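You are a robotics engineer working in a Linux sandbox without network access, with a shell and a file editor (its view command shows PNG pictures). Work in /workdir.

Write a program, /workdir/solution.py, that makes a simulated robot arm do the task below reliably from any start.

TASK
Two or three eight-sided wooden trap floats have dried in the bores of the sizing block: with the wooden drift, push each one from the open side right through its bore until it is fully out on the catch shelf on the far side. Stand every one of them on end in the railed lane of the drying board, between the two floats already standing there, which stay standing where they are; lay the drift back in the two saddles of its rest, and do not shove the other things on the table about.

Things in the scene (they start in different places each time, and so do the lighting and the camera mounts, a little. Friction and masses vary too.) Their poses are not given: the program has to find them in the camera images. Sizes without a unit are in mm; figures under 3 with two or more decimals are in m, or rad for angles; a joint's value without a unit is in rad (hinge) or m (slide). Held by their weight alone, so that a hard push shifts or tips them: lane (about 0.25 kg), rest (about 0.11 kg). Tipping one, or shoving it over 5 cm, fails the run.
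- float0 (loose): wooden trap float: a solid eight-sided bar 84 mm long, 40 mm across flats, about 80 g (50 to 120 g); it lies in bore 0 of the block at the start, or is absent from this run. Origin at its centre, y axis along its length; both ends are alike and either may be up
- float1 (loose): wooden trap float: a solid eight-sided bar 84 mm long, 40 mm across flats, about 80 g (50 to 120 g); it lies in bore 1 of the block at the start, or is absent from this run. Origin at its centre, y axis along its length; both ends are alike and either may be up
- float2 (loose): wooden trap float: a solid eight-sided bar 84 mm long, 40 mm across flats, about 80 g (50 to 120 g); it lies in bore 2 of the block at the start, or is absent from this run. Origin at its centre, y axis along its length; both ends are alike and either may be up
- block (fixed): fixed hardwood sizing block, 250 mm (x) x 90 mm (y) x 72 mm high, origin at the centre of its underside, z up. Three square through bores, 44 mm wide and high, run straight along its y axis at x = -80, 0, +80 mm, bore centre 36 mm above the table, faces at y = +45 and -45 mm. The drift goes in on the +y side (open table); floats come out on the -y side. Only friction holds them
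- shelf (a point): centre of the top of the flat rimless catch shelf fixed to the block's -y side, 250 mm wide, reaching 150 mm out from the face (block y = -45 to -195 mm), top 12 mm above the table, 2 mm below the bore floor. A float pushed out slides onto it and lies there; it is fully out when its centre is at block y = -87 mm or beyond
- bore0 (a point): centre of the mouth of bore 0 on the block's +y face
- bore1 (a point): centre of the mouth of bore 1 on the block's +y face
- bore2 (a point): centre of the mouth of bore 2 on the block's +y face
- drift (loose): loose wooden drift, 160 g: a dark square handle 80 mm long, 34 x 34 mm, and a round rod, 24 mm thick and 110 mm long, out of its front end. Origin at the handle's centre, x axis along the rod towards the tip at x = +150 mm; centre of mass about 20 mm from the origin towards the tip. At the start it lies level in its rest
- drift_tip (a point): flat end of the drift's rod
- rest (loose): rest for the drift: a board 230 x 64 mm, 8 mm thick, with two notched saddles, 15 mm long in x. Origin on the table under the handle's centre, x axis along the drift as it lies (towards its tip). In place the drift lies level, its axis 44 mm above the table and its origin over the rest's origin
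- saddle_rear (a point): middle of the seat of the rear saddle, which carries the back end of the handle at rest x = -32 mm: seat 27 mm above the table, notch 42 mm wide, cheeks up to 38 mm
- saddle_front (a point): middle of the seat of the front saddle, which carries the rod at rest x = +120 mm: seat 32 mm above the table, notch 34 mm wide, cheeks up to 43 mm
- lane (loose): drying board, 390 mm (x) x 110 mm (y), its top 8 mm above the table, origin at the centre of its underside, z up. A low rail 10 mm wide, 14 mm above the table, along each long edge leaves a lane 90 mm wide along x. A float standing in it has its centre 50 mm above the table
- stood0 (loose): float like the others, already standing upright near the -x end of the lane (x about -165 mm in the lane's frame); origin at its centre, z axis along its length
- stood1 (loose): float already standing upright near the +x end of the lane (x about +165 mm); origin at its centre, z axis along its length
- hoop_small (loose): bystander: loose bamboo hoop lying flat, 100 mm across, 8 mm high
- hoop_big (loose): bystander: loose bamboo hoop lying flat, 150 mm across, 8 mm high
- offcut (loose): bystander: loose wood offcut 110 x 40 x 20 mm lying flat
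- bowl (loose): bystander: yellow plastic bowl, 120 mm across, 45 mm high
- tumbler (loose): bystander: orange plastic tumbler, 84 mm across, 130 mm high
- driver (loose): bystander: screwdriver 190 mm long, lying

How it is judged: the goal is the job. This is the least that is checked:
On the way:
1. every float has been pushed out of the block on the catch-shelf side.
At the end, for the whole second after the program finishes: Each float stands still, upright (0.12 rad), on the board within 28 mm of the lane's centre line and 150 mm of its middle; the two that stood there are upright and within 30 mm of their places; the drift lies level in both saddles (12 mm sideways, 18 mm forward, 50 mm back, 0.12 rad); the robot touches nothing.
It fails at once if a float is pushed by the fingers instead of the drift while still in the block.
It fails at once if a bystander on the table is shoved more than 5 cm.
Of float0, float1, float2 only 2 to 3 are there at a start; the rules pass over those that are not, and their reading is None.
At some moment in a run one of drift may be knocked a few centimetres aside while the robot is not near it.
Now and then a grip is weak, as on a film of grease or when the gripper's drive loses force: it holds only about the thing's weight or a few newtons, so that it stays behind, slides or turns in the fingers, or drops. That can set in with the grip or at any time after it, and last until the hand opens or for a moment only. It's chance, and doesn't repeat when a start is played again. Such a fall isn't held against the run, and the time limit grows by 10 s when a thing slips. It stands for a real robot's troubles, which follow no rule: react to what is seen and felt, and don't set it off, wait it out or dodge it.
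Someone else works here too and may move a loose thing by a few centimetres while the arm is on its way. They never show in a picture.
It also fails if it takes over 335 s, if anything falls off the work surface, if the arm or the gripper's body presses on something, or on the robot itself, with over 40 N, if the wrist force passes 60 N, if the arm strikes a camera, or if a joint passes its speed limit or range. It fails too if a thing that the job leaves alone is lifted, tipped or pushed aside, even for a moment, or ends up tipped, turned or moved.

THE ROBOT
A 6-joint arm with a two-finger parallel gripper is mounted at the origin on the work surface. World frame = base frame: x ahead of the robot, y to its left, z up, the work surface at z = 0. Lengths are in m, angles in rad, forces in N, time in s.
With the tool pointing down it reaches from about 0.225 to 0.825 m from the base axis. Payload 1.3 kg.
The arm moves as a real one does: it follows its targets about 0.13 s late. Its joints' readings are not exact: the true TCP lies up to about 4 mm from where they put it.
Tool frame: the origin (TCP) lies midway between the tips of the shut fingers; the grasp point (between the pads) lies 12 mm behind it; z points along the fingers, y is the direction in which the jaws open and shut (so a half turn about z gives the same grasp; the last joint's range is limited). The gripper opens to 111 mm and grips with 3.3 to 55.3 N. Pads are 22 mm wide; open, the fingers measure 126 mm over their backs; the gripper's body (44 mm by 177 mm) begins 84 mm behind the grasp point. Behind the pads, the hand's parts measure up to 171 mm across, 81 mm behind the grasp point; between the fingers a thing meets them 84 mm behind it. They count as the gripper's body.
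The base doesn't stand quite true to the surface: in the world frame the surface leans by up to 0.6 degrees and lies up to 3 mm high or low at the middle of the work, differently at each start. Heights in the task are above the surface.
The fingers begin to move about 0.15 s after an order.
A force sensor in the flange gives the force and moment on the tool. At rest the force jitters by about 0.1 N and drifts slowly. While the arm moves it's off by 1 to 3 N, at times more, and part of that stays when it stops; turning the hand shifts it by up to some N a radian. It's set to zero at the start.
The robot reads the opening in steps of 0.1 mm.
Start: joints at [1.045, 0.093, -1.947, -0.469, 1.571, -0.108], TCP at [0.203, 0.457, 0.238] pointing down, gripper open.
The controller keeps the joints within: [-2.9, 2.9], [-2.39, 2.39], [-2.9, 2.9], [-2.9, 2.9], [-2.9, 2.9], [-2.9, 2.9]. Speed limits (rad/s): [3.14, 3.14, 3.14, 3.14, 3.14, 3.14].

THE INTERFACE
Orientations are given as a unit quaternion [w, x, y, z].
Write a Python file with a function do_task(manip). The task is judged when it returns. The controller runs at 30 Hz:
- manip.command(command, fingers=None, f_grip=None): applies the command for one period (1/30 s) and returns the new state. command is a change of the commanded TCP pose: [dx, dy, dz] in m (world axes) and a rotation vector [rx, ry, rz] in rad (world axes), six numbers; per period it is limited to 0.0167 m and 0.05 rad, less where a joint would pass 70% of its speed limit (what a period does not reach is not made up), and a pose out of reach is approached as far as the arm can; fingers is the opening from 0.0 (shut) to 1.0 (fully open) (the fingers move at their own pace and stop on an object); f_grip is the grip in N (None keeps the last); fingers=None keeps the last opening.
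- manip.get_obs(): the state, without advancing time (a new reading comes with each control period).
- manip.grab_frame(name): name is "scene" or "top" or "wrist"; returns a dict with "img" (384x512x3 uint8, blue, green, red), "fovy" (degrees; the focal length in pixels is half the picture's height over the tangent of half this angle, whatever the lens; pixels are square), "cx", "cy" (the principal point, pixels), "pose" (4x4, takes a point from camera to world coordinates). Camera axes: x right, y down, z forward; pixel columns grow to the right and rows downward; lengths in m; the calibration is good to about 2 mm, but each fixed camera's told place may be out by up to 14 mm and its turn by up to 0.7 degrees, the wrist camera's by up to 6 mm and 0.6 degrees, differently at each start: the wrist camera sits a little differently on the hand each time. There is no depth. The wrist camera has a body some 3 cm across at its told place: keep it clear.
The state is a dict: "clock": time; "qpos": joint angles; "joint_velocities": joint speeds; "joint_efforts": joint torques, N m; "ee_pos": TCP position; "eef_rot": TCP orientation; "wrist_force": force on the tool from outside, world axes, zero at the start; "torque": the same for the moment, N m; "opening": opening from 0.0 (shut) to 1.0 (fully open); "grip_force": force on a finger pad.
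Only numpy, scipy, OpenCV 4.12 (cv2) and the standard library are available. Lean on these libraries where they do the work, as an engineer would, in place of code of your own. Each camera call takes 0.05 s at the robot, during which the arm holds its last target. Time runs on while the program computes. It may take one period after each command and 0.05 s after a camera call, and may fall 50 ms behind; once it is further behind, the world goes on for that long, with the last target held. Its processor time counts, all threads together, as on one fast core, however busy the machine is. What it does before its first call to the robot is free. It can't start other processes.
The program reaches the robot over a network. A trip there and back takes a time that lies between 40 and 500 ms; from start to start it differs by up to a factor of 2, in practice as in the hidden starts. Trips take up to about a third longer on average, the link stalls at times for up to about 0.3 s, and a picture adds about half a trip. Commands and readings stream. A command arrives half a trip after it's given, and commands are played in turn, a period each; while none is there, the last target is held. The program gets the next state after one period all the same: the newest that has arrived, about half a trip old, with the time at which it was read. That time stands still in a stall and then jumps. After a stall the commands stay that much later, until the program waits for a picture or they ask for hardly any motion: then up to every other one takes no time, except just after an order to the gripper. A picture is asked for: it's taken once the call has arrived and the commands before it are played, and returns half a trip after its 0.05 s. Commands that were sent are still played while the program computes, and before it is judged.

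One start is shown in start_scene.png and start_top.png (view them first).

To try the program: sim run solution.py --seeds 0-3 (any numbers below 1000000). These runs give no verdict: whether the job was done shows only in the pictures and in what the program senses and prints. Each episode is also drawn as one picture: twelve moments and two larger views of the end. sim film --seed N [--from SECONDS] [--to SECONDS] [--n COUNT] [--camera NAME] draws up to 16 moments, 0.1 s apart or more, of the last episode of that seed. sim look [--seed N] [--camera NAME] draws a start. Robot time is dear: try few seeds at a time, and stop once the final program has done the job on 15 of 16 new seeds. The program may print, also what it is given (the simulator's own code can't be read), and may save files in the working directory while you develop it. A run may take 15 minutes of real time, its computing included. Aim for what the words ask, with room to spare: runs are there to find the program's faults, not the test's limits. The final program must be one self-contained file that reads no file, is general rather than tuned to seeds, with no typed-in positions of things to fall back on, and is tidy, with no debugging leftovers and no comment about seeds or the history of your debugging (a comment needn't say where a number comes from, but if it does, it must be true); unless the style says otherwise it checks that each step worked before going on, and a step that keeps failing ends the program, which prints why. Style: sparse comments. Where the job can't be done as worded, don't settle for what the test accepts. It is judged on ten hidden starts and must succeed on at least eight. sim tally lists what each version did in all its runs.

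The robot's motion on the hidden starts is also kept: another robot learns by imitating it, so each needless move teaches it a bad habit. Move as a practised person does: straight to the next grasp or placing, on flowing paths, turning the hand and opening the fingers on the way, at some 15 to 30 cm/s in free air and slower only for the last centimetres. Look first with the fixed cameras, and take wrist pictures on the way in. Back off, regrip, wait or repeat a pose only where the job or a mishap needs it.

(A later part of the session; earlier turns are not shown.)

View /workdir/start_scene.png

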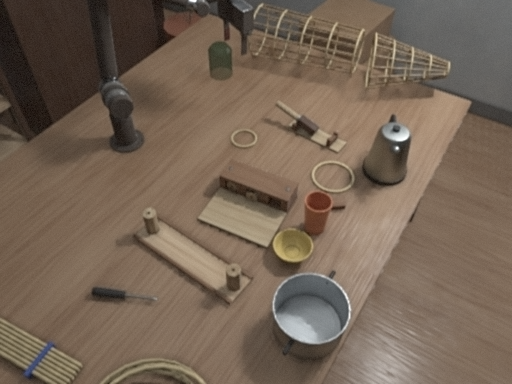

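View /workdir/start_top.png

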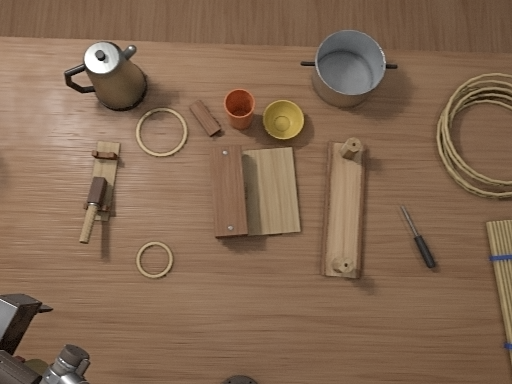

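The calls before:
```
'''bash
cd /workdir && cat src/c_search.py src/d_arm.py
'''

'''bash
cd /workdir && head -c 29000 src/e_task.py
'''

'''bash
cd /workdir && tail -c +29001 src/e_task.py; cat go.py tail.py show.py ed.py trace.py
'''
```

```text


class Overhead:
    """Edge strength by direction, and paleness, over a patch of table at any height, for finding things anywhere."""

    DIRECTIONS = 12
    LEVEL = .015

    def __init__(self, world, pictures, centre, half_size, cell, before=None, taken=()):
        self.world, self.pictures, self.before, self.cell = world, pictures, before, cell
        self.axes = [c + np.arange(-h, h, cell) for c, h in zip(centre, half_size)]
        self.grid = np.dstack(np.meshgrid(*self.axes, 0.))
        self.free = np.ones(self.grid.shape[:2], np.uint8)
        self.cache = {}
        for name in taken:
            self.exclude(name)

    def exclude(self, name):
        corners = apply(self.world.relative(name, "table"), self.world.shape[name].edges[:, :2].reshape(-1, 3))
        cells = ((corners - self.grid[0, 0])[:, :2] / self.cell).astype(np.int32)
        cv2.fillConvexPoly(self.free, cv2.convexHull(cells), 0)

    def maps(self, picture, height):
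        camera = self.world.pose(picture.camera, picture.tcp)
        plane = self.world.pose("table") @ at(z=height)
        coarse = np.dstack(np.meshgrid(*[a[0] + (np.arange(0, len(a), 4) + 1.5) * self.cell for a in self.axes], 0.))
        pixels = picture.project(apply(inv(camera) @ plane, coarse))
        blocked = hidden(camera[:3, 3], apply(plane, coarse).reshape(-1, 3), self.world.robot_parts(picture))
        seen = picture.inside(pixels) & ~blocked.reshape(coarse.shape[:2])
        pixels, seen = (cv2.resize(a.astype(np.float32), None, fx=4, fy=4)[:len(self.grid), :self.grid.shape[1]]
                        for a in (pixels, seen))
        dx, dy = (cv2.Sobel(sample(picture.colour, pixels), -1, i, 1 - i, scale=.25) for i in (1, 0))
        xx, xy, yy = (cv2.blur(cv2.transform(a * b, np.ones((1, 3))), (2, 2)) for a, b in ((dx, dx), (dx, dy), (dy, dy)))
        maps = []
        for angle in np.arange(self.DIRECTIONS) * np.pi / self.DIRECTIONS:
            c, s = float(np.cos(angle)), float(np.sin(angle))
            across = s * s * xx - 2 * s * c * xy + c * c * yy
            energy = np.maximum(5 * across - 4 * (xx + yy), 0)
            maps.append(cv2.dilate(energy / (energy + FAINT_EDGE ** 2), np.ones((2, 2), np.uint8), anchor=(0, 0)))
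        return np.array(maps + [sample(picture.pale, pixels)]) * seen

    def layer(self, height):
        level = round(height / self.LEVEL)
        if level not in self.cache:
            total = 0
            for picture in self.pictures:
                maps = self.maps(picture, level * self.LEVEL)
                if self.before and picture.camera in self.before:
                    maps[:-1] -= .7 * np.minimum(maps, self.maps(self.before[picture.camera], level * self.LEVEL))[:-1]
                maps[:-1] -= .5 * cv2.blur(maps[:-1].mean(0), (7, 7))
                total = total + maps / len(self.pictures)
            self.cache[level] = total
        return self.cache[level]

    def search(self, shape, postures, yaws, count, piece):
        """The likeliest poses of a shape on the table, best first."""
        found = []
        for posture in postures:
            edges = apply(posture, facing_edges(shape, apply(inv(posture), 3 * Z))[:, :2])
            length = np.linalg.norm(np.diff(edges, axis=1)[:, 0, :2], axis=1)
            points, spans = cut(edges, np.where(length > .012, np.ceil(length / piece), 0).astype(int))
            keep = ~hidden(3 * Z, points, [(shape, posture, -.4 * MM)])
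            directions = heading(spans[keep].T)
            points = np.r_[points[keep], apply(posture, shape.tones[:, :3])]
            weights = np.r_[np.full(keep.sum(), 1 / keep.sum()), TONE_WEIGHT * shape.tones[:, 3]]
            layers = [self.layer(z) for z in points[:, 2]]
            pad = int(np.linalg.norm(points[:, :2], axis=1).max() / self.cell) + 2
            free = self.free[pad:-pad, pad:-pad]
            for yaw in yaws:
                shifts = np.rint(points @ turn(yaw * Z).T / self.cell).astype(int)[:, :2] + pad
                bins = np.rint((directions + yaw) / np.pi * self.DIRECTIONS).astype(int) % self.DIRECTIONS
                total = np.zeros(free.shape, np.float32)
                for layer, k, (i, j), weight in zip(layers, [*bins, *[-1] * len(shape.tones)], shifts, weights):
                    cv2.scaleAdd(layer[k, j:j + free.shape[0], i:i + free.shape[1]], weight, total, total)
                for _ in range(2):
                    _, score, _, (i, j) = cv2.minMaxLoc(total, free)
                    found.append((score, self.axes[0][i + pad], self.axes[1][j + pad], yaw, posture))
                    total[max(j - 4, 0):j + 5, max(i - 4, 0):i + 5] = 0
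        best = []
        for _, x, y, yaw, posture in sorted(found, key=lambda f: -f[0]):
            T = at(x, y, yaw=yaw) @ posture
            if all(np.linalg.norm(T[:3, 3] - U[:3, 3]) > .02 or T[:3, 0] @ U[:3, 0] < .97 for U in best):
                best.append(T)
            if len(best) == count:
                break
        return best


# ---------------------------------------------------------------- motion

RATE = 30
FAST, BRISK, SLOW, CREEP = .27, .16, .08, .035
TURN_RATE = 1.38
BUMP = 13.


class Arm:
    def __init__(self, manip):
        self.manip = manip
        self.obs = manip.get_obs()
        self.target = link_frames(START_JOINTS)[-1]
        self.error = np.eye(4)    # true TCP minus the reading, in world axes

    @property
    def goal(self):
        return pose(self.target[:3, 3] + self.error[:3, 3], self.error[:3, :3] @ self.target[:3, :3])

    @property
    def width(self):
        return self.obs["opening"] * STROKE

    def picture(self, camera):
        frame = self.manip.grab_frame(camera)
        self.obs = self.manip.get_obs()
        return Picture(camera, frame, self.obs)

    def step(self, T, **gripper):
        change = np.r_[T[:3, 3] - self.target[:3, 3], rotvec(T[:3, :3] @ self.target[:3, :3].T)]
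        self.obs = self.manip.command(change, **gripper)
        self.target = T

    def wait(self, seconds):
        for _ in range(round(seconds * RATE)):
            self.step(self.target)

    def move(self, *legs, width=None, limit=BUMP, holding=0., blend=.4):
        """Flow through (pose, speed) legs. False if the force rose by `limit` or the fingers shut below `holding`."""
        points, times = [self.target], [0.]
        for T, speed in legs:
            points.append(pose(T[:3, 3] - self.error[:3, 3], self.error[:3, :3].T @ T[:3, :3]))
            distance, angle = gap(*points[-2:])
            times.append(times[-1] + max(distance / speed, angle / TURN_RATE, 1e-3))
        window = np.hanning(round(blend * RATE) + 2)[1:-1]
        clock = np.arange(2 - len(window), np.ceil(times[-1] * RATE) + len(window)) / RATE
        shares = [np.convolve(np.clip((clock - a) / (b - a), 0, 1), window / window.sum(), "valid")
                  for a, b in zip(times, times[1:])]
        slides = np.diff([T[:3, 3] for T in points], axis=0)
        turns = [rotvec(B[:3, :3] @ A[:3, :3].T) for A, B in zip(points, points[1:])]
        gripper = {} if width is None else {"fingers": width / STROKE}
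        baseline = np.array(self.obs["wrist_force"])
        for share in np.transpose(shares):
            R = points[0][:3, :3]
            for s, w in zip(share, turns):
                R = turn(s * w) @ R
            facing = self.obs["eef_rot"]
            self.step(pose(points[0][:3, 3] + share @ slides, R), **gripper)
            gripper = {}
            turned = 2 * np.arccos(min(abs(np.dot(facing, self.obs["eef_rot"])), 1))
            force = self.obs["wrist_force"] - baseline
            baseline += force * min(turned * 4, 1)    # turning the hand shifts the sensor's zero
            if np.linalg.norm(force) > limit:
                self.yield_to_contact()
                return False
            if self.width < holding:
                return False
        return True

    def yield_to_contact(self):
        reading = link_frames(self.obs["qpos"])[-1]
        offset, w = reading[:3, 3] - self.target[:3, 3], rotvec(reading[:3, :3] @ self.target[:3, :3].T)
        count = int(max(np.linalg.norm(offset) / .012, np.linalg.norm(w) / .04)) + 1
        for _ in range(count):
            self.step(pose(self.target[:3, 3] + offset / count, turn(w / count) @ self.target[:3, :3]))

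    def fingers(self, width, force=None):
        """Order an opening and wait until the fingers have stopped."""
        self.step(self.target, fingers=width / STROKE, f_grip=force)
        ordered, seen = self.obs["clock"], []
        while self.obs["clock"] < ordered + 2:
            self.step(self.target)
            seen.append((self.obs["clock"], self.width))
            recent = [w for t, w in seen if t > self.obs["clock"] - .09]
            gripped = force and self.obs["grip_force"] > .6 * force
            stopped = len(recent) > 2 and np.ptp(recent) < .3 * MM and (gripped or self.obs["clock"] > ordered + .7)
            if stopped or abs(self.width - width) < 3 * MM:
                break
        return self.width
```

```text


# ---------------------------------------------------------------- the job

ATTEMPTS = 6
FIXED = ("top", "scene")
DRIFT_GRIP, FLOAT_GRIP = 45., 30.
OPENING, NARROW = .064, .056
STANDOFF, PUSHED = .078, -.058      # block y of the drift's tip before and after a push
UPRIGHT = at(pitch=-np.pi / 2)
DOWN = at(roll=np.pi)
ON_TABLE = spread((5, 5, 0), (0, 0, 3))
SETTLED = spread((4, 4, .6), (1, .5, 3))
TUMBLED = spread((5, 5, 5), (7, 6, 4))
STANDING = spread((.5, 4, 4), (12, .5, .5))


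def in_fingers(slide, pivot):
    """A gripped thing can only slide along the pads and pivot about the jaws' axis."""
    return spread((slide, .3, slide), (.3, pivot, .3))


class Job:
    def __init__(self, manip):
        self.arm = Arm(manip)
        self.first = {camera: self.arm.picture(camera) for camera in FIXED}
        self.world = World(list(self.first.values()))
        self.floats, self.bores = [], {}

    def run(self):
        self.survey()
        self.inspect_bores()
        self.repeat("finish the job", self.work)

    def work(self):
        if self.bores:
            self.repeat("push the floats out", self.push_all)
        if not self.drift_in_place():
            self.repeat("lay the drift in its rest", self.lay_drift)
        for name in self.floats:
            if not self.stands_in_lane(name):
                self.repeat(f"stand {name} in the lane", self.stand, name)
        return self.review()

    def review(self):
        """Check with the fixed cameras that nothing has been upset since it was put in place."""
        if self.bores:
            return "a float is not fully out of the block"
        pictures = self.look(*FIXED)
        for name in self.floats + ["drift"]:
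            if not self.track(name, pictures, .4):
                self.find(name)
        if not all(map(self.stands_in_lane, self.floats)):
            return "a float is no longer standing in the lane"
        return None if self.drift_in_place() else "the drift has been moved"

    @staticmethod
    def repeat(what, step, *args):
        for _ in range(ATTEMPTS):
            trouble = step(*args)
            if not trouble:
                return
            print(f"{what}: {trouble}")
        raise Failure(f"could not {what}: {trouble}")

    def move(self, *legs, **options):
        hand, tcp = self.world.pose("hand"), self.world.tcp
        self.arm.error = pose(hand[:3, 3] - tcp[:3, 3], hand[:3, :3] @ tcp[:3, :3].T)
        return self.arm.move(*legs, **options)

    # -------- seeing

    def look(self, *cameras):
        pictures = [self.arm.picture(camera) for camera in cameras]
        self.world.hand_moved(pictures[-1].tcp)
        return pictures

    def survey(self):
        world, pictures = self.world, list(self.first.values())

        def need(name, shape, guesses, sigma):
            if not world.choose(name, shape, guesses, sigma, pictures, .35):
                raise Failure(f"cannot find the {name}")

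        if world.fit("hand", self.look("wrist"), least=.35) < .35:
            print("the fingers are not clear in the wrist picture: using the told camera mount")
        workspace = (.52, 0), (.42, .70), .005
        overhead = Overhead(world, pictures[:1], *workspace)
        lanes = overhead.search(LANE, [at()], np.arange(0, 180, 3) * DEG, 3, .05)
        world.put("lane", "table", lanes[0], ON_TABLE, LANE)
        overhead.exclude("lane")
        guesses = overhead.search(BLOCK, [at()], np.arange(0, 360, 4) * DEG, 4, .045)
        need("block", BLOCK, guesses + [guesses[0] @ at(y=-.24, yaw=np.pi)], ON_TABLE)
        need("lane", LANE, lanes, spread((18, 10, 0), (0, 0, 3)))
        for name, x in (("stood0", -.165), ("stood1", .165)):
            world.put(name, "lane", at(x, 0, BOARD_TOP + FLOAT_HALF) @ UPRIGHT, 2 * STANDING, FLOAT)
            guesses = [shifted(world.local[name], y * Y) for y in (-.014, 0, .014)]
            world.choose(name, FLOAT, guesses, STANDING, pictures, .3, "lane")
        overhead = Overhead(world, pictures, *workspace, taken=("lane", "block"))
        guesses = overhead.search(DRIFT, [at(z=.04, pitch=-9 * DEG)], np.arange(0, 360, 6) * DEG, 3, .025)
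        need("drift", DRIFT, guesses, spread((8, 8, 5), (1, 7, 4)))
        drift = world.local["drift"]
        world.put("drift", "table", drift, TUMBLED)
        overhead = Overhead(world, pictures, drift[:2, 3], (.28, .28), .004)
        guesses = overhead.search(REST, [at()], np.arange(0, 360, 4) * DEG, 3, .035)
        under = at(*drift[:2, 3], yaw=heading(drift[:3, 0]))
        need("rest", REST, guesses + [under, under @ at(yaw=np.pi)], spread((8, 6, 0), (0, 0, 3)))
        world.fit("drift", pictures)
        self.settle("drift", pictures, .06, 0.)

    def settle(self, name, pictures, least, merit):
        """Prefer the pose in which the thing would lie still, if the pictures agree with it."""
        world = self.world
        for _ in range(2):
            T = world.local[name]
            still = world.settled(world.shape[name], T)
            if abs(still[2, 3] - T[2, 3]) > .015 or still[:3, 0] @ T[:3, 0] < .97:
                return
            if not world.choose(name, world.shape[name], [still], SETTLED, pictures, max(least, merit - .08)):
                return

    def other_floats(self, name):
        return [n for n, shape in self.world.shape.items() if shape is FLOAT and n != name]

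    def unclaimed(self, name, guesses):
        """The guesses that are not just one of the other floats."""
        others = np.array([self.world.relative(n, "table")[:3, 3] for n in self.other_floats(name)])
        return [T for T in guesses if np.linalg.norm(T[:3, 3] - others, axis=1).min() > .034]

    def track(self, name, pictures, least=.35):
        """Measure a thing that lies where it was last seen, or a few centimetres from there."""
        world = self.world
        T, shape, parent = world.relative(name, "table"), world.shape[name], world.parent[name]
        size = np.linalg.norm(shape.edges[:, 0], axis=1).max()
        cell = .0025 if shape is FLOAT else .004
        overhead = Overhead(world, pictures, T[:2, 3], (size + .07,) * 2, cell)
        postures = [shifted(T, -T[:3, 3] * [1, 1, 0])]
        if shape is DRIFT:
            postures += [at(z=z, yaw=heading(T[:3, 0])) for z in (.02, .04)]
        guesses = overhead.search(shape, postures, np.arange(-9, 10) * min(2 * cell / size, 6 * DEG), 3, size / 4)
        guesses = [inv(world.relative(parent, "table")) @ guess for guess in self.unclaimed(name, guesses)]
        sigma = ON_TABLE if shape.keel is None else STANDING if abs(T[2, 0]) > .9 else TUMBLED
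        if shape is not BLOCK:
            world.loosen(name, sigma * .3)
        merit = world.choose(name, shape, guesses, sigma, pictures, least, parent, keep=True)
        if merit and sigma is TUMBLED:
            self.settle(name, pictures, least, merit)
        return merit

    def find(self, name):
        """Search for a thing that has been dropped or knocked away: first from here, then with the arm out of the way."""
        world = self.world
        near, shape = world.relative(name, "table")[:3, 3], world.shape[name]
        world.forget(name)
        self.move(*self.lift(.15))
        for cameras, least in ((FIXED + ("wrist",), .6), (FIXED, .42), (FIXED, .35)):
            if cameras is FIXED:
                self.stand_back(near, .5 if least > .4 else -.7)
            pictures = self.look(*cameras)
            if shape is FLOAT:
                overhead = Overhead(world, pictures, near[:2], (.33, .33), .003, before=self.first)
                postures = [at(z=FLOAT_RADIUS), at(z=FLOAT_RADIUS + SHELF_TOP), at(z=FLOAT_HALF + BOARD_TOP) @ UPRIGHT]
                guesses = overhead.search(shape, postures, np.arange(0, 180, 7.5) * DEG, 40, .02)
            else:
                overhead = Overhead(world, pictures, near[:2], (.42, .42), .004, taken=["lane"])
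                postures = [at(z=.02), at(z=.04), at(z=.036, pitch=-15 * DEG)] if shape is DRIFT else [at()]
                guesses = overhead.search(shape, postures, np.arange(0, 360, 6) * DEG, 10, .025)
            sigma = ON_TABLE if shape is REST else TUMBLED
            merit = world.choose(name, shape, self.unclaimed(name, guesses)[:10], sigma, pictures, least)
            if merit:
                if shape is not REST and abs(world.local[name][2, 0]) < .9:
                    self.settle(name, pictures, .3, merit)
                return
        raise Failure(f"cannot find {name} after it was lost")

    def stand_back(self, spot, aside):
        """Take the hand out of the fixed cameras' view of a spot."""
        bearing = heading(spot) + aside
        self.move(*self.route(at(.36 * np.cos(bearing), .36 * np.sin(bearing), .22, yaw=bearing + 50 * DEG) @ DOWN, .15))

    def inspect_bores(self):
        """Glance at the open face on the way to the drift, to see which bores hold a float."""
        world = self.world
        block = world.pose("block")
        mouth = apply(block, (0, BLOCK_FACE, BORE_HEIGHT))
        T = pose(apply(block, (-.09, .31, .20)), self.arm.goal[:3, :3])
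        for _ in range(8):
            camera = T @ CAMERA_MOUNT
            sight = camera[:3, :3] @ unit(np.array([-.06, .16, 1]))
            T[:3, :3] = turn(.6 * np.cross(sight, unit(mouth - camera[:3, 3]))) @ T[:3, :3]
        self.move((T, FAST))
        pictures = self.look("wrist")
        if not self.track("block", pictures):
            raise Failure("the block is not where the fixed cameras showed it")
        self.track("rest", pictures, .5)
        dots = [self.dot_contrast(x, pictures[0]) for x in BORES]
        self.bores = {f"float{i}": x for i, x in enumerate(BORES) if dots[i] > .22 or dots[i] > min(dots)}
        self.floats = list(self.bores)

    def dot_contrast(self, x, picture):
        """How clearly the dark dot on a float's end shows in a bore, at the depth where it shows best."""
        centres = box(x + np.arange(-4, 5) * MM, BLOCK_FACE + np.arange(-20, 24) * MM, [BORE_HEIGHT - .002])
        pattern = np.r_[ring(1.5 * MM, 4, 1, 0), ring(8.5 * MM, 12, 1, 0)]
        light = self.world.read(apply(self.world.pose("block"), centres[:, None] + pattern), picture, picture.colour)[..., 0]
        return (np.sort(light[:, 4:], axis=1)[:, 1] - light[:, :4].mean(1)).max()

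    def held(self, name, pictures):
        """Measure how a thing sits in the fingers."""
        world = self.world
        T, pads = world.local[name], at(z=-.012)
        world.loosen(name, in_fingers(1, .4))
        slid = [T @ at(x) for x in (-.012, .012)]
        if world.choose(name, world.shape[name], slid, in_fingers(7, 4), pictures, .45, "hand", keep=True):
            return True
        turned = [pads @ at(pitch=angle * DEG) @ inv(pads) @ T @ at(x) for angle in range(-75, 76, 15) for x in (-.015, .015)]
        return world.choose(name, world.shape[name], turned, in_fingers(8, 7), pictures, .45, "hand")

    # -------- planning

    def clearance(self, T, opening, ignore, give=0.):
        """Least distance from the open hand and the wrist to the table and the things on it; floats may `give` a little."""
        world = self.world
        finger = box((-.011, 0, .011), (opening / 2, opening / 2 + .007), np.linspace(-.09, 0, 8))
        palm = box((-.022, .022), np.linspace(-.088, .088, 8), (-.094, -.13, -.17))
        camera = CAMERA_MOUNT[:3, 3] + box(*[(-.018, .018)] * 3)
        points = apply(T, np.r_[finger, finger * [1, -1, 1], palm, camera])
        q = self.joints(T)
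        if q is None:
            return -1.
        wrist = apply(link_frames(q)[3], box([0], (-.06, 0, .03), np.linspace(0, .16, 5)))
        points = np.r_[points, wrist - .06 * Z]
        least = apply(inv(world.pose("table")), points)[:, 2].min()
        for name, shape in world.shape.items():
            if name != ignore:
                least = min(least, shape.distance(apply(inv(world.pose(name)), points)) + give * (name in self.floats))
        return least

    @staticmethod
    def joints(T):
        bearing = heading(T[:3, 3])
        return solve_joints(T, [bearing, .4, -1.8, -.6, np.pi / 2, wrap(bearing - heading(T[:3, 0]))])

    def cheapest(self, options, ignore, give=0., usable=lambda T: True):
        """Of (hand pose, opening, penalty) options, the reachable one that best combines a short way with room to spare."""
        here, best, lowest = self.arm.goal, None, 5.
        for cost, T, opening in sorted(((c + .3 * gap(here, T)[1], T, o) for T, o, c in options), key=lambda o: o[0]):
            if cost < lowest:
                room = min(self.clearance(T @ at(z=-back), opening, ignore, give) for back in (0, .03))
                cost += 300 * max(.004 - room, 0)
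            if cost < lowest and self.joints(T @ at(z=-.12)) is not None and usable(T):
                best, lowest = (T, opening), cost
        if best is None:
            raise Failure(f"no room or reach for the hand at {ignore}")
        return best

    def route(self, goal, height, start=None):
        """Legs to a pose, over `height` on the way, turning the way round that the last joint allows."""
        start = self.arm.goal if start is None else start
        a, b = self.joints(start), self.joints(goal)
        if b is None:
            raise Failure("a pose on the way is out of reach")
        turned = rotvec(goal[:3, :3] @ start[:3, :3].T)
        legs = []
        for share in (.2, .4, .6, .8):
            p = start[:3, 3] + share * (goal[:3, 3] - start[:3, 3])
            p[2] = max(p[2], height)
            if a is not None and abs(a[5] - b[5]) > 2.3:
                R = link_frames(a + share * (b - a))[-1][:3, :3]
            else:
                R = turn(share * turned) @ start[:3, :3]
            legs.append((pose(p, R), FAST))
        return legs + [(goal, FAST)]

    def lift(self, height, start=None):
        start = self.arm.goal if start is None else start
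        rise = max(height - start[2, 3], 0)
        return [(shifted(start, Z * min(rise, .012)), SLOW), (shifted(start, Z * rise), BRISK)]

    # -------- picking up and putting down

    def pick(self, name, plan, view, force, thickness, needless):
        """Fetch a thing, measuring it once more from `view` above the grasp. Returns what went wrong, if anything."""
        world = self.world
        for _ in range(4):
            planned, opening = plan()
            hover = view(planned)
            if not self.move(*self.route(hover, .115), width=opening):
                self.move(*self.lift(.16))
                return "the hand met something on the way"
            pictures = self.look("wrist")
            self.track_around(name, pictures)
            if not self.track(name, pictures, .45):
                self.find(name)
                continue
            if needless():
                return None
            grasp, opening = plan()
            distance, angle = gap(planned, grasp)
            if distance < .05 and angle < .6:
                break
        else:
            return "it is never where it was last seen"
        if not self.move((grasp @ at(z=-.045), BRISK), (grasp @ at(z=-.02), BRISK), (grasp, SLOW), width=opening, limit=8):
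            self.move((grasp @ at(z=-.045), BRISK), (hover, BRISK))
            return "the fingers met something"
        if abs(self.arm.fingers(0, force) - thickness) > .005:
            self.arm.fingers(opening)
            self.move((grasp @ at(z=-.045), BRISK), (hover, BRISK))
            return "the fingers did not close on it"
        T = inv(grasp) @ world.pose(name)
        x = unit(T[:3, 0] * [1, 0, 1])
        up = np.cross(x, Y) * -np.sign(np.cross(x, Y)[2])
        world.put(name, "hand", pose(T[:3, 3] * [1, 0, 1], np.c_[x, np.cross(up, x), up]), in_fingers(2, .7))

    def track_around(self, name, pictures):
        """Measure what stands close to a thing."""
        world = self.world
        if name != "drift" and gap(world.pose("block"), world.pose(name))[0] < .17:
            world.fit("block", pictures, least=.4)
        for other, reach in [("rest", .15)] + [(n, .115) for n in self.other_floats(name)]:
            if np.linalg.norm((world.pose(other) - world.pose(name))[:2, 3]) < reach:
                self.track(other, pictures, .45)

    def holds(self, name):
        return self.world.parent[name] == "hand"

    def hand_for(self, name, T):
        return T @ inv(self.world.local[name])

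    def lower(self, hand, holding):
        """Bring a held thing down onto its support. False if it dropped or was stopped short."""
        down = self.move((shifted(hand, .028 * Z), BRISK), (shifted(hand, .008 * Z), SLOW), (hand, CREEP),
                         limit=6, holding=holding)
        return down or (self.arm.width > holding and self.arm.goal[2, 3] - hand[2, 3] < .005)

    def let_go(self, name, opening, sigma, parent="table"):
        world = self.world
        world.put(name, parent, inv(world.pose(parent)) @ self.arm.goal @ world.local[name], sigma)
        self.arm.fingers(opening)

    def mishap(self, name, spot, trouble):
        """After a slip: set the thing down on a free spot if it is still held, and find out where it lies."""
        set_down = False
        if self.arm.width > .015:
            hand = self.hand_for(name, spot)
            if hand[2, 2] > -.5 or self.clearance(hand, OPENING, name) < .002:
                hand = at(*spot[:3, 3], yaw=heading(self.arm.goal[:3, 1]) + np.pi / 2) @ DOWN
            above = shifted(hand, .04 * Z)
            self.move(*self.route(above, above[2, 3] + .02), holding=.015)
            set_down = self.arm.width > .015 and self.lower(hand, .015)
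        self.let_go(name, OPENING, TUMBLED)
        self.move((self.arm.goal @ at(z=-.05), BRISK))
        if not set_down:
            self.find(name)
        return trouble

    # -------- the drift

    def bore_pose(self, x, tip_y):
        """The drift's pose when it points into a bore, its handle raised if the rest stands in the way."""
        for slope in (0, 4, 7, 10, 13):
            T = self.world.pose("block") @ at(0, tip_y, BORE_HEIGHT + MM, -np.pi / 2, slope * DEG) @ at(-DRIFT_TIP)
            sweep = box(np.linspace(-.05, .04, 10), np.linspace(-.105, .105, 43), [-HANDLE_WIDTH / 2])
            if REST.distance(apply(inv(self.world.pose("rest")) @ T, sweep)) > .006:
                break
        return T @ at(y=x)

    def drift_grasp(self):
        def usable(hand):
            return all(self.joints(T @ inv(drift) @ hand) is not None for T in uses)

        uses = [self.bore_pose(x, STANDOFF) for x in self.bores.values()] + [self.world.pose("rest") @ at(z=DRIFT_HEIGHT)]
        drift = max((self.world.pose("drift") @ at(roll=k * np.pi / 2) for k in range(4)), key=lambda T: T[2, 2])
        options = [(drift @ at(x, 0, -depth, yaw=yaw) @ DOWN, opening,
                    20 * abs(x - .005) + 60 * (.009 - depth) + .2 * (yaw == 0) + .3 * (opening < OPENING))
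                   for x, depth, yaw, opening in product((.005, -.005, .015, -.015), (.009, .002), (np.pi, 0), (OPENING, .048))]
        return self.cheapest(options, "drift", usable=usable)

    def fetch_drift(self):
        if not self.holds("drift"):
            return self.pick("drift", self.drift_grasp, lambda T: T @ at(-.03, 0, -.115), DRIFT_GRIP, HANDLE_WIDTH,
                             lambda: not self.bores and self.drift_in_place())

    def withdraw(self):
        """Legs that pull the drift out, if its tip is in a bore."""
        block, here = self.world.pose("block"), self.arm.goal
        x, y, z = apply(inv(block) @ here @ self.world.local["drift"], DRIFT_TIP * X)
        if abs(x) > .12 or not -.1 < y < STANDOFF - .01 or z > .07:
            return [(here, FAST)]
        legs = [(shifted(here, block[:3, 1] * max(BLOCK_FACE - .02 - y, 0)), .2)]
        out = self.hand_for("drift", self.bore_pose(x, STANDOFF))
        return legs + [(out if gap(here, out)[1] < .35 else shifted(here, block[:3, 1] * (STANDOFF - y)), BRISK)]

    def carry_drift(self, *goals):
        legs = self.withdraw()
        legs += self.lift(.07, legs[-1][0])
        legs += self.route(goals[0], .065, legs[-1][0]) + [(T, BRISK) for T in goals[1:]]
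        return self.move(*legs, holding=HANDLE_WIDTH - .004)

    def drift_slipped(self, trouble):
        if self.arm.width > .015:
            self.move(*self.withdraw(), holding=.015)
        block, rest = self.world.pose("block"), self.world.pose("rest")
        spots = [block @ at(0, .16, HANDLE_WIDTH / 2 + MM, yaw=(angle - 90) * DEG) @ at(-.055) for angle in (0, -20, 20, -35, 35)]
        handle = box((-.04, -.02, 0), (-.02, 0, .02), [-.012])
        spot = max(spots, key=lambda T: min(REST.distance(apply(inv(rest) @ T, handle)), .015))
        return self.mishap("drift", spot, trouble)

    def drift_sits_well(self, pictures):
        if abs(self.arm.width - HANDLE_WIDTH) > .004 or not self.held("drift", pictures):
            return False
        x, _, z = inv(self.world.local["drift"])[:3, 3]
        return -.022 < x < .024 and z < .004 and abs(self.world.local["drift"][2, 0]) < np.sin(6 * DEG)

    def push_all(self):
        world = self.world
        trouble = self.fetch_drift()
        if trouble:
            return trouble

        def hand(x, tip_y):
            return self.hand_for("drift", self.bore_pose(x, tip_y))

        ready = hand(next(iter(self.bores.values())), STANDOFF + .008)
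        if not self.carry_drift(shifted(ready, Z * max(.06 - ready[2, 3], 0)), ready):
            return self.drift_slipped("the drift dropped or met something")
        pictures = self.look("wrist")
        if not self.drift_sits_well(pictures):
            return self.drift_slipped("the drift has slipped")
        for name, x in list(self.bores.items()):
            legs = self.withdraw() + [(hand(x, STANDOFF), BRISK), (hand(x, BLOCK_FACE), SLOW),
                                      (hand(x, BLOCK_FACE - .02), SLOW), (hand(x, PUSHED), 1.4 * SLOW)]
            if not self.move(*legs, limit=10, holding=HANDLE_WIDTH - .004):
                return self.drift_slipped("the drift dropped or jammed")
            pictures = self.look("wrist")
            if not self.drift_sits_well(pictures):
                return self.drift_slipped("the drift slid in the fingers")
            world.fit("block", pictures, least=.4)
            if apply(world.relative("drift", "block"), DRIFT_TIP * X)[1] > PUSHED + .007:
                return self.drift_slipped("the drift did not go right through")
            T = world.local["block"] @ at(x, PUSHED - FLOAT_HALF, SHELF_TOP + FLOAT_RADIUS, yaw=np.pi / 2)
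            world.put(name, "table", T, SETTLED, FLOAT)
            del self.bores[name]

    def lay_drift(self):
        world = self.world
        trouble = self.fetch_drift()
        if trouble or not self.holds("drift"):
            return trouble

        def hand(lift):
            return self.hand_for("drift", world.pose("rest") @ at(-.002, 0, DRIFT_HEIGHT + lift))

        if not self.carry_drift(hand(.04)):
            return self.drift_slipped("the drift dropped or met something")
        pictures = self.look("top", "wrist")
        if not self.drift_sits_well(pictures[1:]):
            return self.drift_slipped("the drift has slipped")
        if not self.track("rest", pictures, .45):
            self.find("rest")
            return "the rest had been moved"
        if not self.lower(hand(0), HANDLE_WIDTH - .004):
            return "it did not go down into the saddles"
        self.let_go("drift", OPENING, spread(2, 1))
        self.move(*self.lift(.115))
        pictures = self.look("wrist")
        self.track("rest", pictures, .45)
        if not self.track("drift", pictures, .45):
            self.find("drift")
        return None if self.drift_in_place() else "it does not lie in both saddles"

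    def drift_in_place(self):
        T = self.world.relative("drift", "rest")
        seated = (np.abs(T[:3, 3] - [-.005, 0, DRIFT_HEIGHT]) < [.015, .007, .005]).all() and T[0, 0] > np.cos(4 * DEG)
        return seated and not self.holds("drift")

    # -------- the floats

    def float_grasp(self, name):
        """A grasp slanted towards one end, so that the hand slants as much the other way once that end is up."""
        T = self.world.pose(name)
        options = []
        for roll, end, (slant, penalty), flip in product(range(8), (0, np.pi), ((45, 0), (30, .8), (0, 2.5)), (0, np.pi)):
            hand = T @ at(roll=roll * np.pi / 4) @ at(yaw=end) @ at(pitch=slant * DEG) @ at(z=-.007, yaw=flip) @ DOWN
            if hand[2, 2] < -.45 and abs(hand[2, 1]) < .38:
                penalty += .8 * (hand[2, 0] < -.1) + max(-hand[0, 2], 0)    # camera on top, wrist away from the clutter
                options += [(hand, OPENING, penalty), (hand, .05, penalty + .4)]
        return self.cheapest(options, name, give=.005)

    def standing_pose(self, name):
        """Hand pose that stands the held float on the free spot of the lane nearest to its share of the row."""
        world = self.world
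        lane = world.pose("lane")
        along = np.sign(lane[:3, 0] @ world.pose("block")[:3, 0])
        wanted = along * .076 * (self.floats.index(name) - (len(self.floats) - 1) / 2)
        grip = inv(world.local[name])
        if grip[0, 2] > 0:
            grip = at(yaw=np.pi) @ grip
        others = [inv(world.pose(n)) for n in self.other_floats(name)]
        options = []
        for x, yaw in product(wanted + np.arange(-24, 25) * .008, (-np.pi / 2, np.pi / 2)):
            T = lane @ at(x, 0, BOARD_TOP + FLOAT_HALF, yaw=yaw) @ UPRIGHT
            if abs(x) < .125 and all(FLOAT.distance(apply(U @ T, [-.02 * X])) > .032 for U in others):
                options.append((T @ grip, NARROW + .004, 10 * abs(x - wanted)))
        return self.cheapest(options, name)[0]

    def float_slipped(self, name, trouble):
        world = self.world
        block = world.pose("block")
        others = np.array([world.pose(n)[:3, 3] for n in self.other_floats(name)])
        x = max(BORES, key=lambda x: np.linalg.norm(apply(block, (x, -.12, 0)) - others, axis=1).min())
        spots = [block @ at(x, -.12, SHELF_TOP + FLOAT_RADIUS + MM, yaw=yaw, roll=roll)
                 for yaw in (-np.pi / 2, np.pi / 2) for roll in (0, np.pi)]
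        spot = min(spots, key=lambda T: gap(self.hand_for(name, T), block @ at(yaw=np.pi / 2) @ at(pitch=-.7) @ DOWN)[1])
        return self.mishap(name, spot, trouble)

    def still_in_bore(self, name):
        x, y, z = self.world.relative(name, "block")[:3, 3]
        bore = min(BORES, key=lambda b: abs(b - x))
        lengthwise = abs(self.world.relative(name, "block")[1, 0]) > .95
        if lengthwise and abs(x - bore) < .008 and z < .05 and -BLOCK_FACE - FLOAT_HALF < y < 0:
            self.bores[name] = bore
        return name in self.bores

    def stand(self, name):
        world, holding = self.world, 2 * FLOAT_RADIUS - .006
        trouble = self.pick(name, lambda: self.float_grasp(name), lambda T: shifted(T @ at(z=-.06), .035 * Z), FLOAT_GRIP,
                            2 * FLOAT_RADIUS, lambda: self.still_in_bore(name) or self.stands_in_lane(name))
        if trouble or not self.holds(name):
            return trouble
        legs = self.lift(.07)
        if abs(world.local[name][2, 0]) < .4:
            self.move(*legs, holding=holding)
            return self.float_slipped(name, "it needs a slanted grasp")
        if not self.move(*legs, *self.route(shifted(self.standing_pose(name), .05 * Z), .1, legs[-1][0]), holding=holding):
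            return self.float_slipped(name, "it dropped or met something")
        pictures = self.look("scene", "wrist")
        if not self.held(name, pictures[1:]) or abs(world.local[name][2, 0]) < .4:
            return self.float_slipped(name, "it has slipped")
        self.track("lane", pictures, .4)
        self.track_around(name, pictures)
        if not self.lower(self.standing_pose(name), holding):
            return self.float_slipped(name, "it dropped or met something")
        self.let_go(name, NARROW, STANDING, "lane")
        self.move((self.arm.goal @ at(z=-.02), SLOW), (shifted(self.arm.goal @ at(z=-.07), .025 * Z), BRISK))
        if not self.track(name, self.look("wrist"), .5):
            self.find(name)
        return None if self.stands_in_lane(name) else "it is not standing there"

    def stands_in_lane(self, name):
        T = self.world.relative(name, "lane")
        return (np.abs(T[:3, 3] - (BOARD_TOP + FLOAT_HALF) * Z) < [.14, .022, .008]).all() and abs(T[2, 0]) > .97


def do_task(manip):
    try:
        Job(manip).run()
    except Failure as failure:
        print(f"stopped: {failure}")
```

```text
import sys,subprocess,re,os
from dbg import build
src=build('abcde'); open('solution.py','w').write(src)
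extra=open(sys.argv[2]).read() if len(sys.argv)>2 else ''
open('dev.py','w').write(src+open('tail.py').read()+extra)
t=subprocess.run(['sim','run','dev.py','--seeds',sys.argv[1]],capture_output=True,text=True); t=t.stdout+t.stderr; print(t)
for s,k in re.findall(r'seed (\d+): .*?KEY (\d+)',t,re.S):
    if os.path.exists(f'data/r{k}.pkl'): os.rename(f'data/r{k}.pkl',f'data/run{s}.pkl')

# ---- development recorder
import pickle as _pk, traceback as _tb, time as _tm
np.set_printoptions(precision=4,suppress=True,linewidth=200)
class _L(list):
    f=None
    def __init__(s,k): s.k=k
    def append(s,x):
        list.append(s,x)
        if _L.f is None:
            key='%d'%(abs(x[1]['pose'][0,3])*1e8); print('KEY',key); _L.f=open(f'/workdir/data/r{key}.pkl','wb')
        _pk.dump((s.k,x),_L.f); _L.f.flush()
class _Rec:
    def __init__(s,m): s.m=m; s.log=_L(0); s.frames=_L(1); s.ev=_L(2); _L.f=None; s.job=None
    def get_obs(s): return s.m.get_obs()
    def command(s,c,**k):
        k=_inject(s,k)
        o=s.m.command(c,**k); s.log.append((o,s.job.arm.target.copy() if s.job else None,k)); return o
    def grab_frame(s,n):
        f=s.m.grab_frame(n); s.frames.append((n,f,s.m.get_obs())); return f
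def _inject(s,k): return k
_R=[None]
_pi=Picture.__init__
def _pinit(s,c,f,o): _pi(s,c,f,o); s.idx=len(_R[0].frames)-1
Picture.__init__=_pinit
_ch,_fit=World.choose,World.fit
_depth=[0];_q=[]
def _st(w): return (dict(w.local),dict(w.parent),list(w.shape),w.cov.astype(np.float32),w.tcp)
def _fit2(w,name,pics,least=0.,**k):
    pre=_st(w) if not _depth[0] else None
    q=_fit(w,name,pics,least,**k)
    if _depth[0]: _q.append('%.2f/%.2f'%(q,w.tone(name,pics)))
    else: _R[0].ev.append((_R[0].m.get_obs()['clock'],name,[p.idx for p in pics],'%.2f'%q,q>=least,_st(w),pre))
    return q
def _ch2(w,name,shape,g,sg,pics,*a,**k):
    _depth[0]=1; _q.clear(); pre=_st(w); r=_ch(w,name,shape,g,sg,pics,*a,**k); _depth[0]=0
    _R[0].ev.append((_R[0].m.get_obs()['clock'],name,[p.idx for p in pics],' '.join(_q),r,_st(w),pre)); return r
World.choose,World.fit=_ch2,_fit2
def do_task(manip):
    r=_R[0]=_Rec(manip)
    try:
        r.job=Job(r); r.job.run(); print('DONE')
    except Failure as f: print('stopped:',f)
    except Exception: print(_tb.format_exc())
    try:
        w=r.job.world; T=w.relative('drift','rest'); print('end drift',(T[:3,3]*1e3).round(1),T[:3,0].round(3),'floats',[(w.relative(n,'lane')[:3,3]*1e3).round().tolist() for n in r.job.floats])
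    except Exception: pass
from dbg import *
exec(build('abcde'))
SH=lambda n: {'bl':BLOCK,'la':LANE,'re':REST,'dr':DRIFT,'fl':FLOAT,'st':FLOAT}[n[:2]]
def world(fr,st):
    w=World([Picture(*fr[0])]); w.local,w.parent,w.cov,w.tcp=dict(st[0]),dict(st[1]),st[3].astype(float),st[4]; w.shape={n:SH(n) for n in st[2]}; return w
def loadrun(s):
    f=open(f'data/run{s}.pkl','rb'); R=[[],[],[]]
    while True:
        try: k,x=pickle.load(f)
        except Exception: return R
        R[k].append(x)
if __name__=='__main__':
    log,fr,ev=loadrun(sys.argv[1]); last={}
    for t,n,idx,q,ok,st,pre in ev:
        w=world(fr,st); d=''
        if n in pre[0] and n!='hand' and pre[1][n]==st[1][n]:
            D=inv(pre[0][n])@st[0][n]; d='d=%s r=%s'%((D[:3,3]*1e3).round(1),np.degrees(rotvec(D[:3,:3])).round(1))
        print('%.1f'%t,n,[(i,fr[i][0][0]) for i in idx],q,'' if ok else 'FAIL',d,'hand',(st[0]['hand'][:3,3]*1e3).round(1),'tz %.1f'%(apply(st[0]['table'],[.55,0,0])[2]*1e3))
        for i in idx: last[i]=st
    sel=[int(x) for x in sys.argv[2].split(',')] if len(sys.argv)>2 else [i for i in range(len(fr)) if fr[i][0]=='wrist']
    out=[]
    z=1 if len(sel)>6 else 1.3 if len(sel)>4 else 1.9
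    for i in sel:
        im=draw(world(fr,last[i]),Picture(*fr[i]),fr[i][1]['img'],z=z) if i in last else cv2.resize(fr[i][1]['img'],None,fx=z,fy=z)
        cv2.putText(im,'%d t=%.1f'%(i,fr[i][2]['clock']),(4,16),0,.55,(255,255,255),1); out.append(im)
    cv2.imwrite('m.png',grid(out,4 if z==1 else 3 if z==1.3 else 2))
def sub(f,a,b):
    f='/workdir/src/'+{'a':'a_geom','b':'b_vision','c':'c_search','d':'d_arm','e':'e_task'}[f]+'.py'
    s=open(f).read(); assert s.count(a)==1,(f,s.count(a),a); open(f,'w').write(s.replace(a,b))
import sys; a=sys.argv; 
from show import *
log,fr,ev=loadrun(a[1])
for o,T,k in log[::int(a[4]) if len(a)>4 else 2]:
    if float(a[2])<=o['clock']<=float(a[3]):
        R=link_frames(o['qpos'])[-1]
        print('%.2f'%o['clock'],'p',(R[:3,3]*1e3).round(1),'e',((R-T)[:3,3]*1e3).round(1),'r',np.degrees(rotvec(R[:3,:3]@T[:3,:3].T)).round(1),'F',o['wrist_force'].round(1),'M',o['torque'].round(2),'tau',o['joint_efforts'][[0,3,4]].round(1),'w %.1f g %.0f'%(o['opening']*111,o['grip_force']))
```

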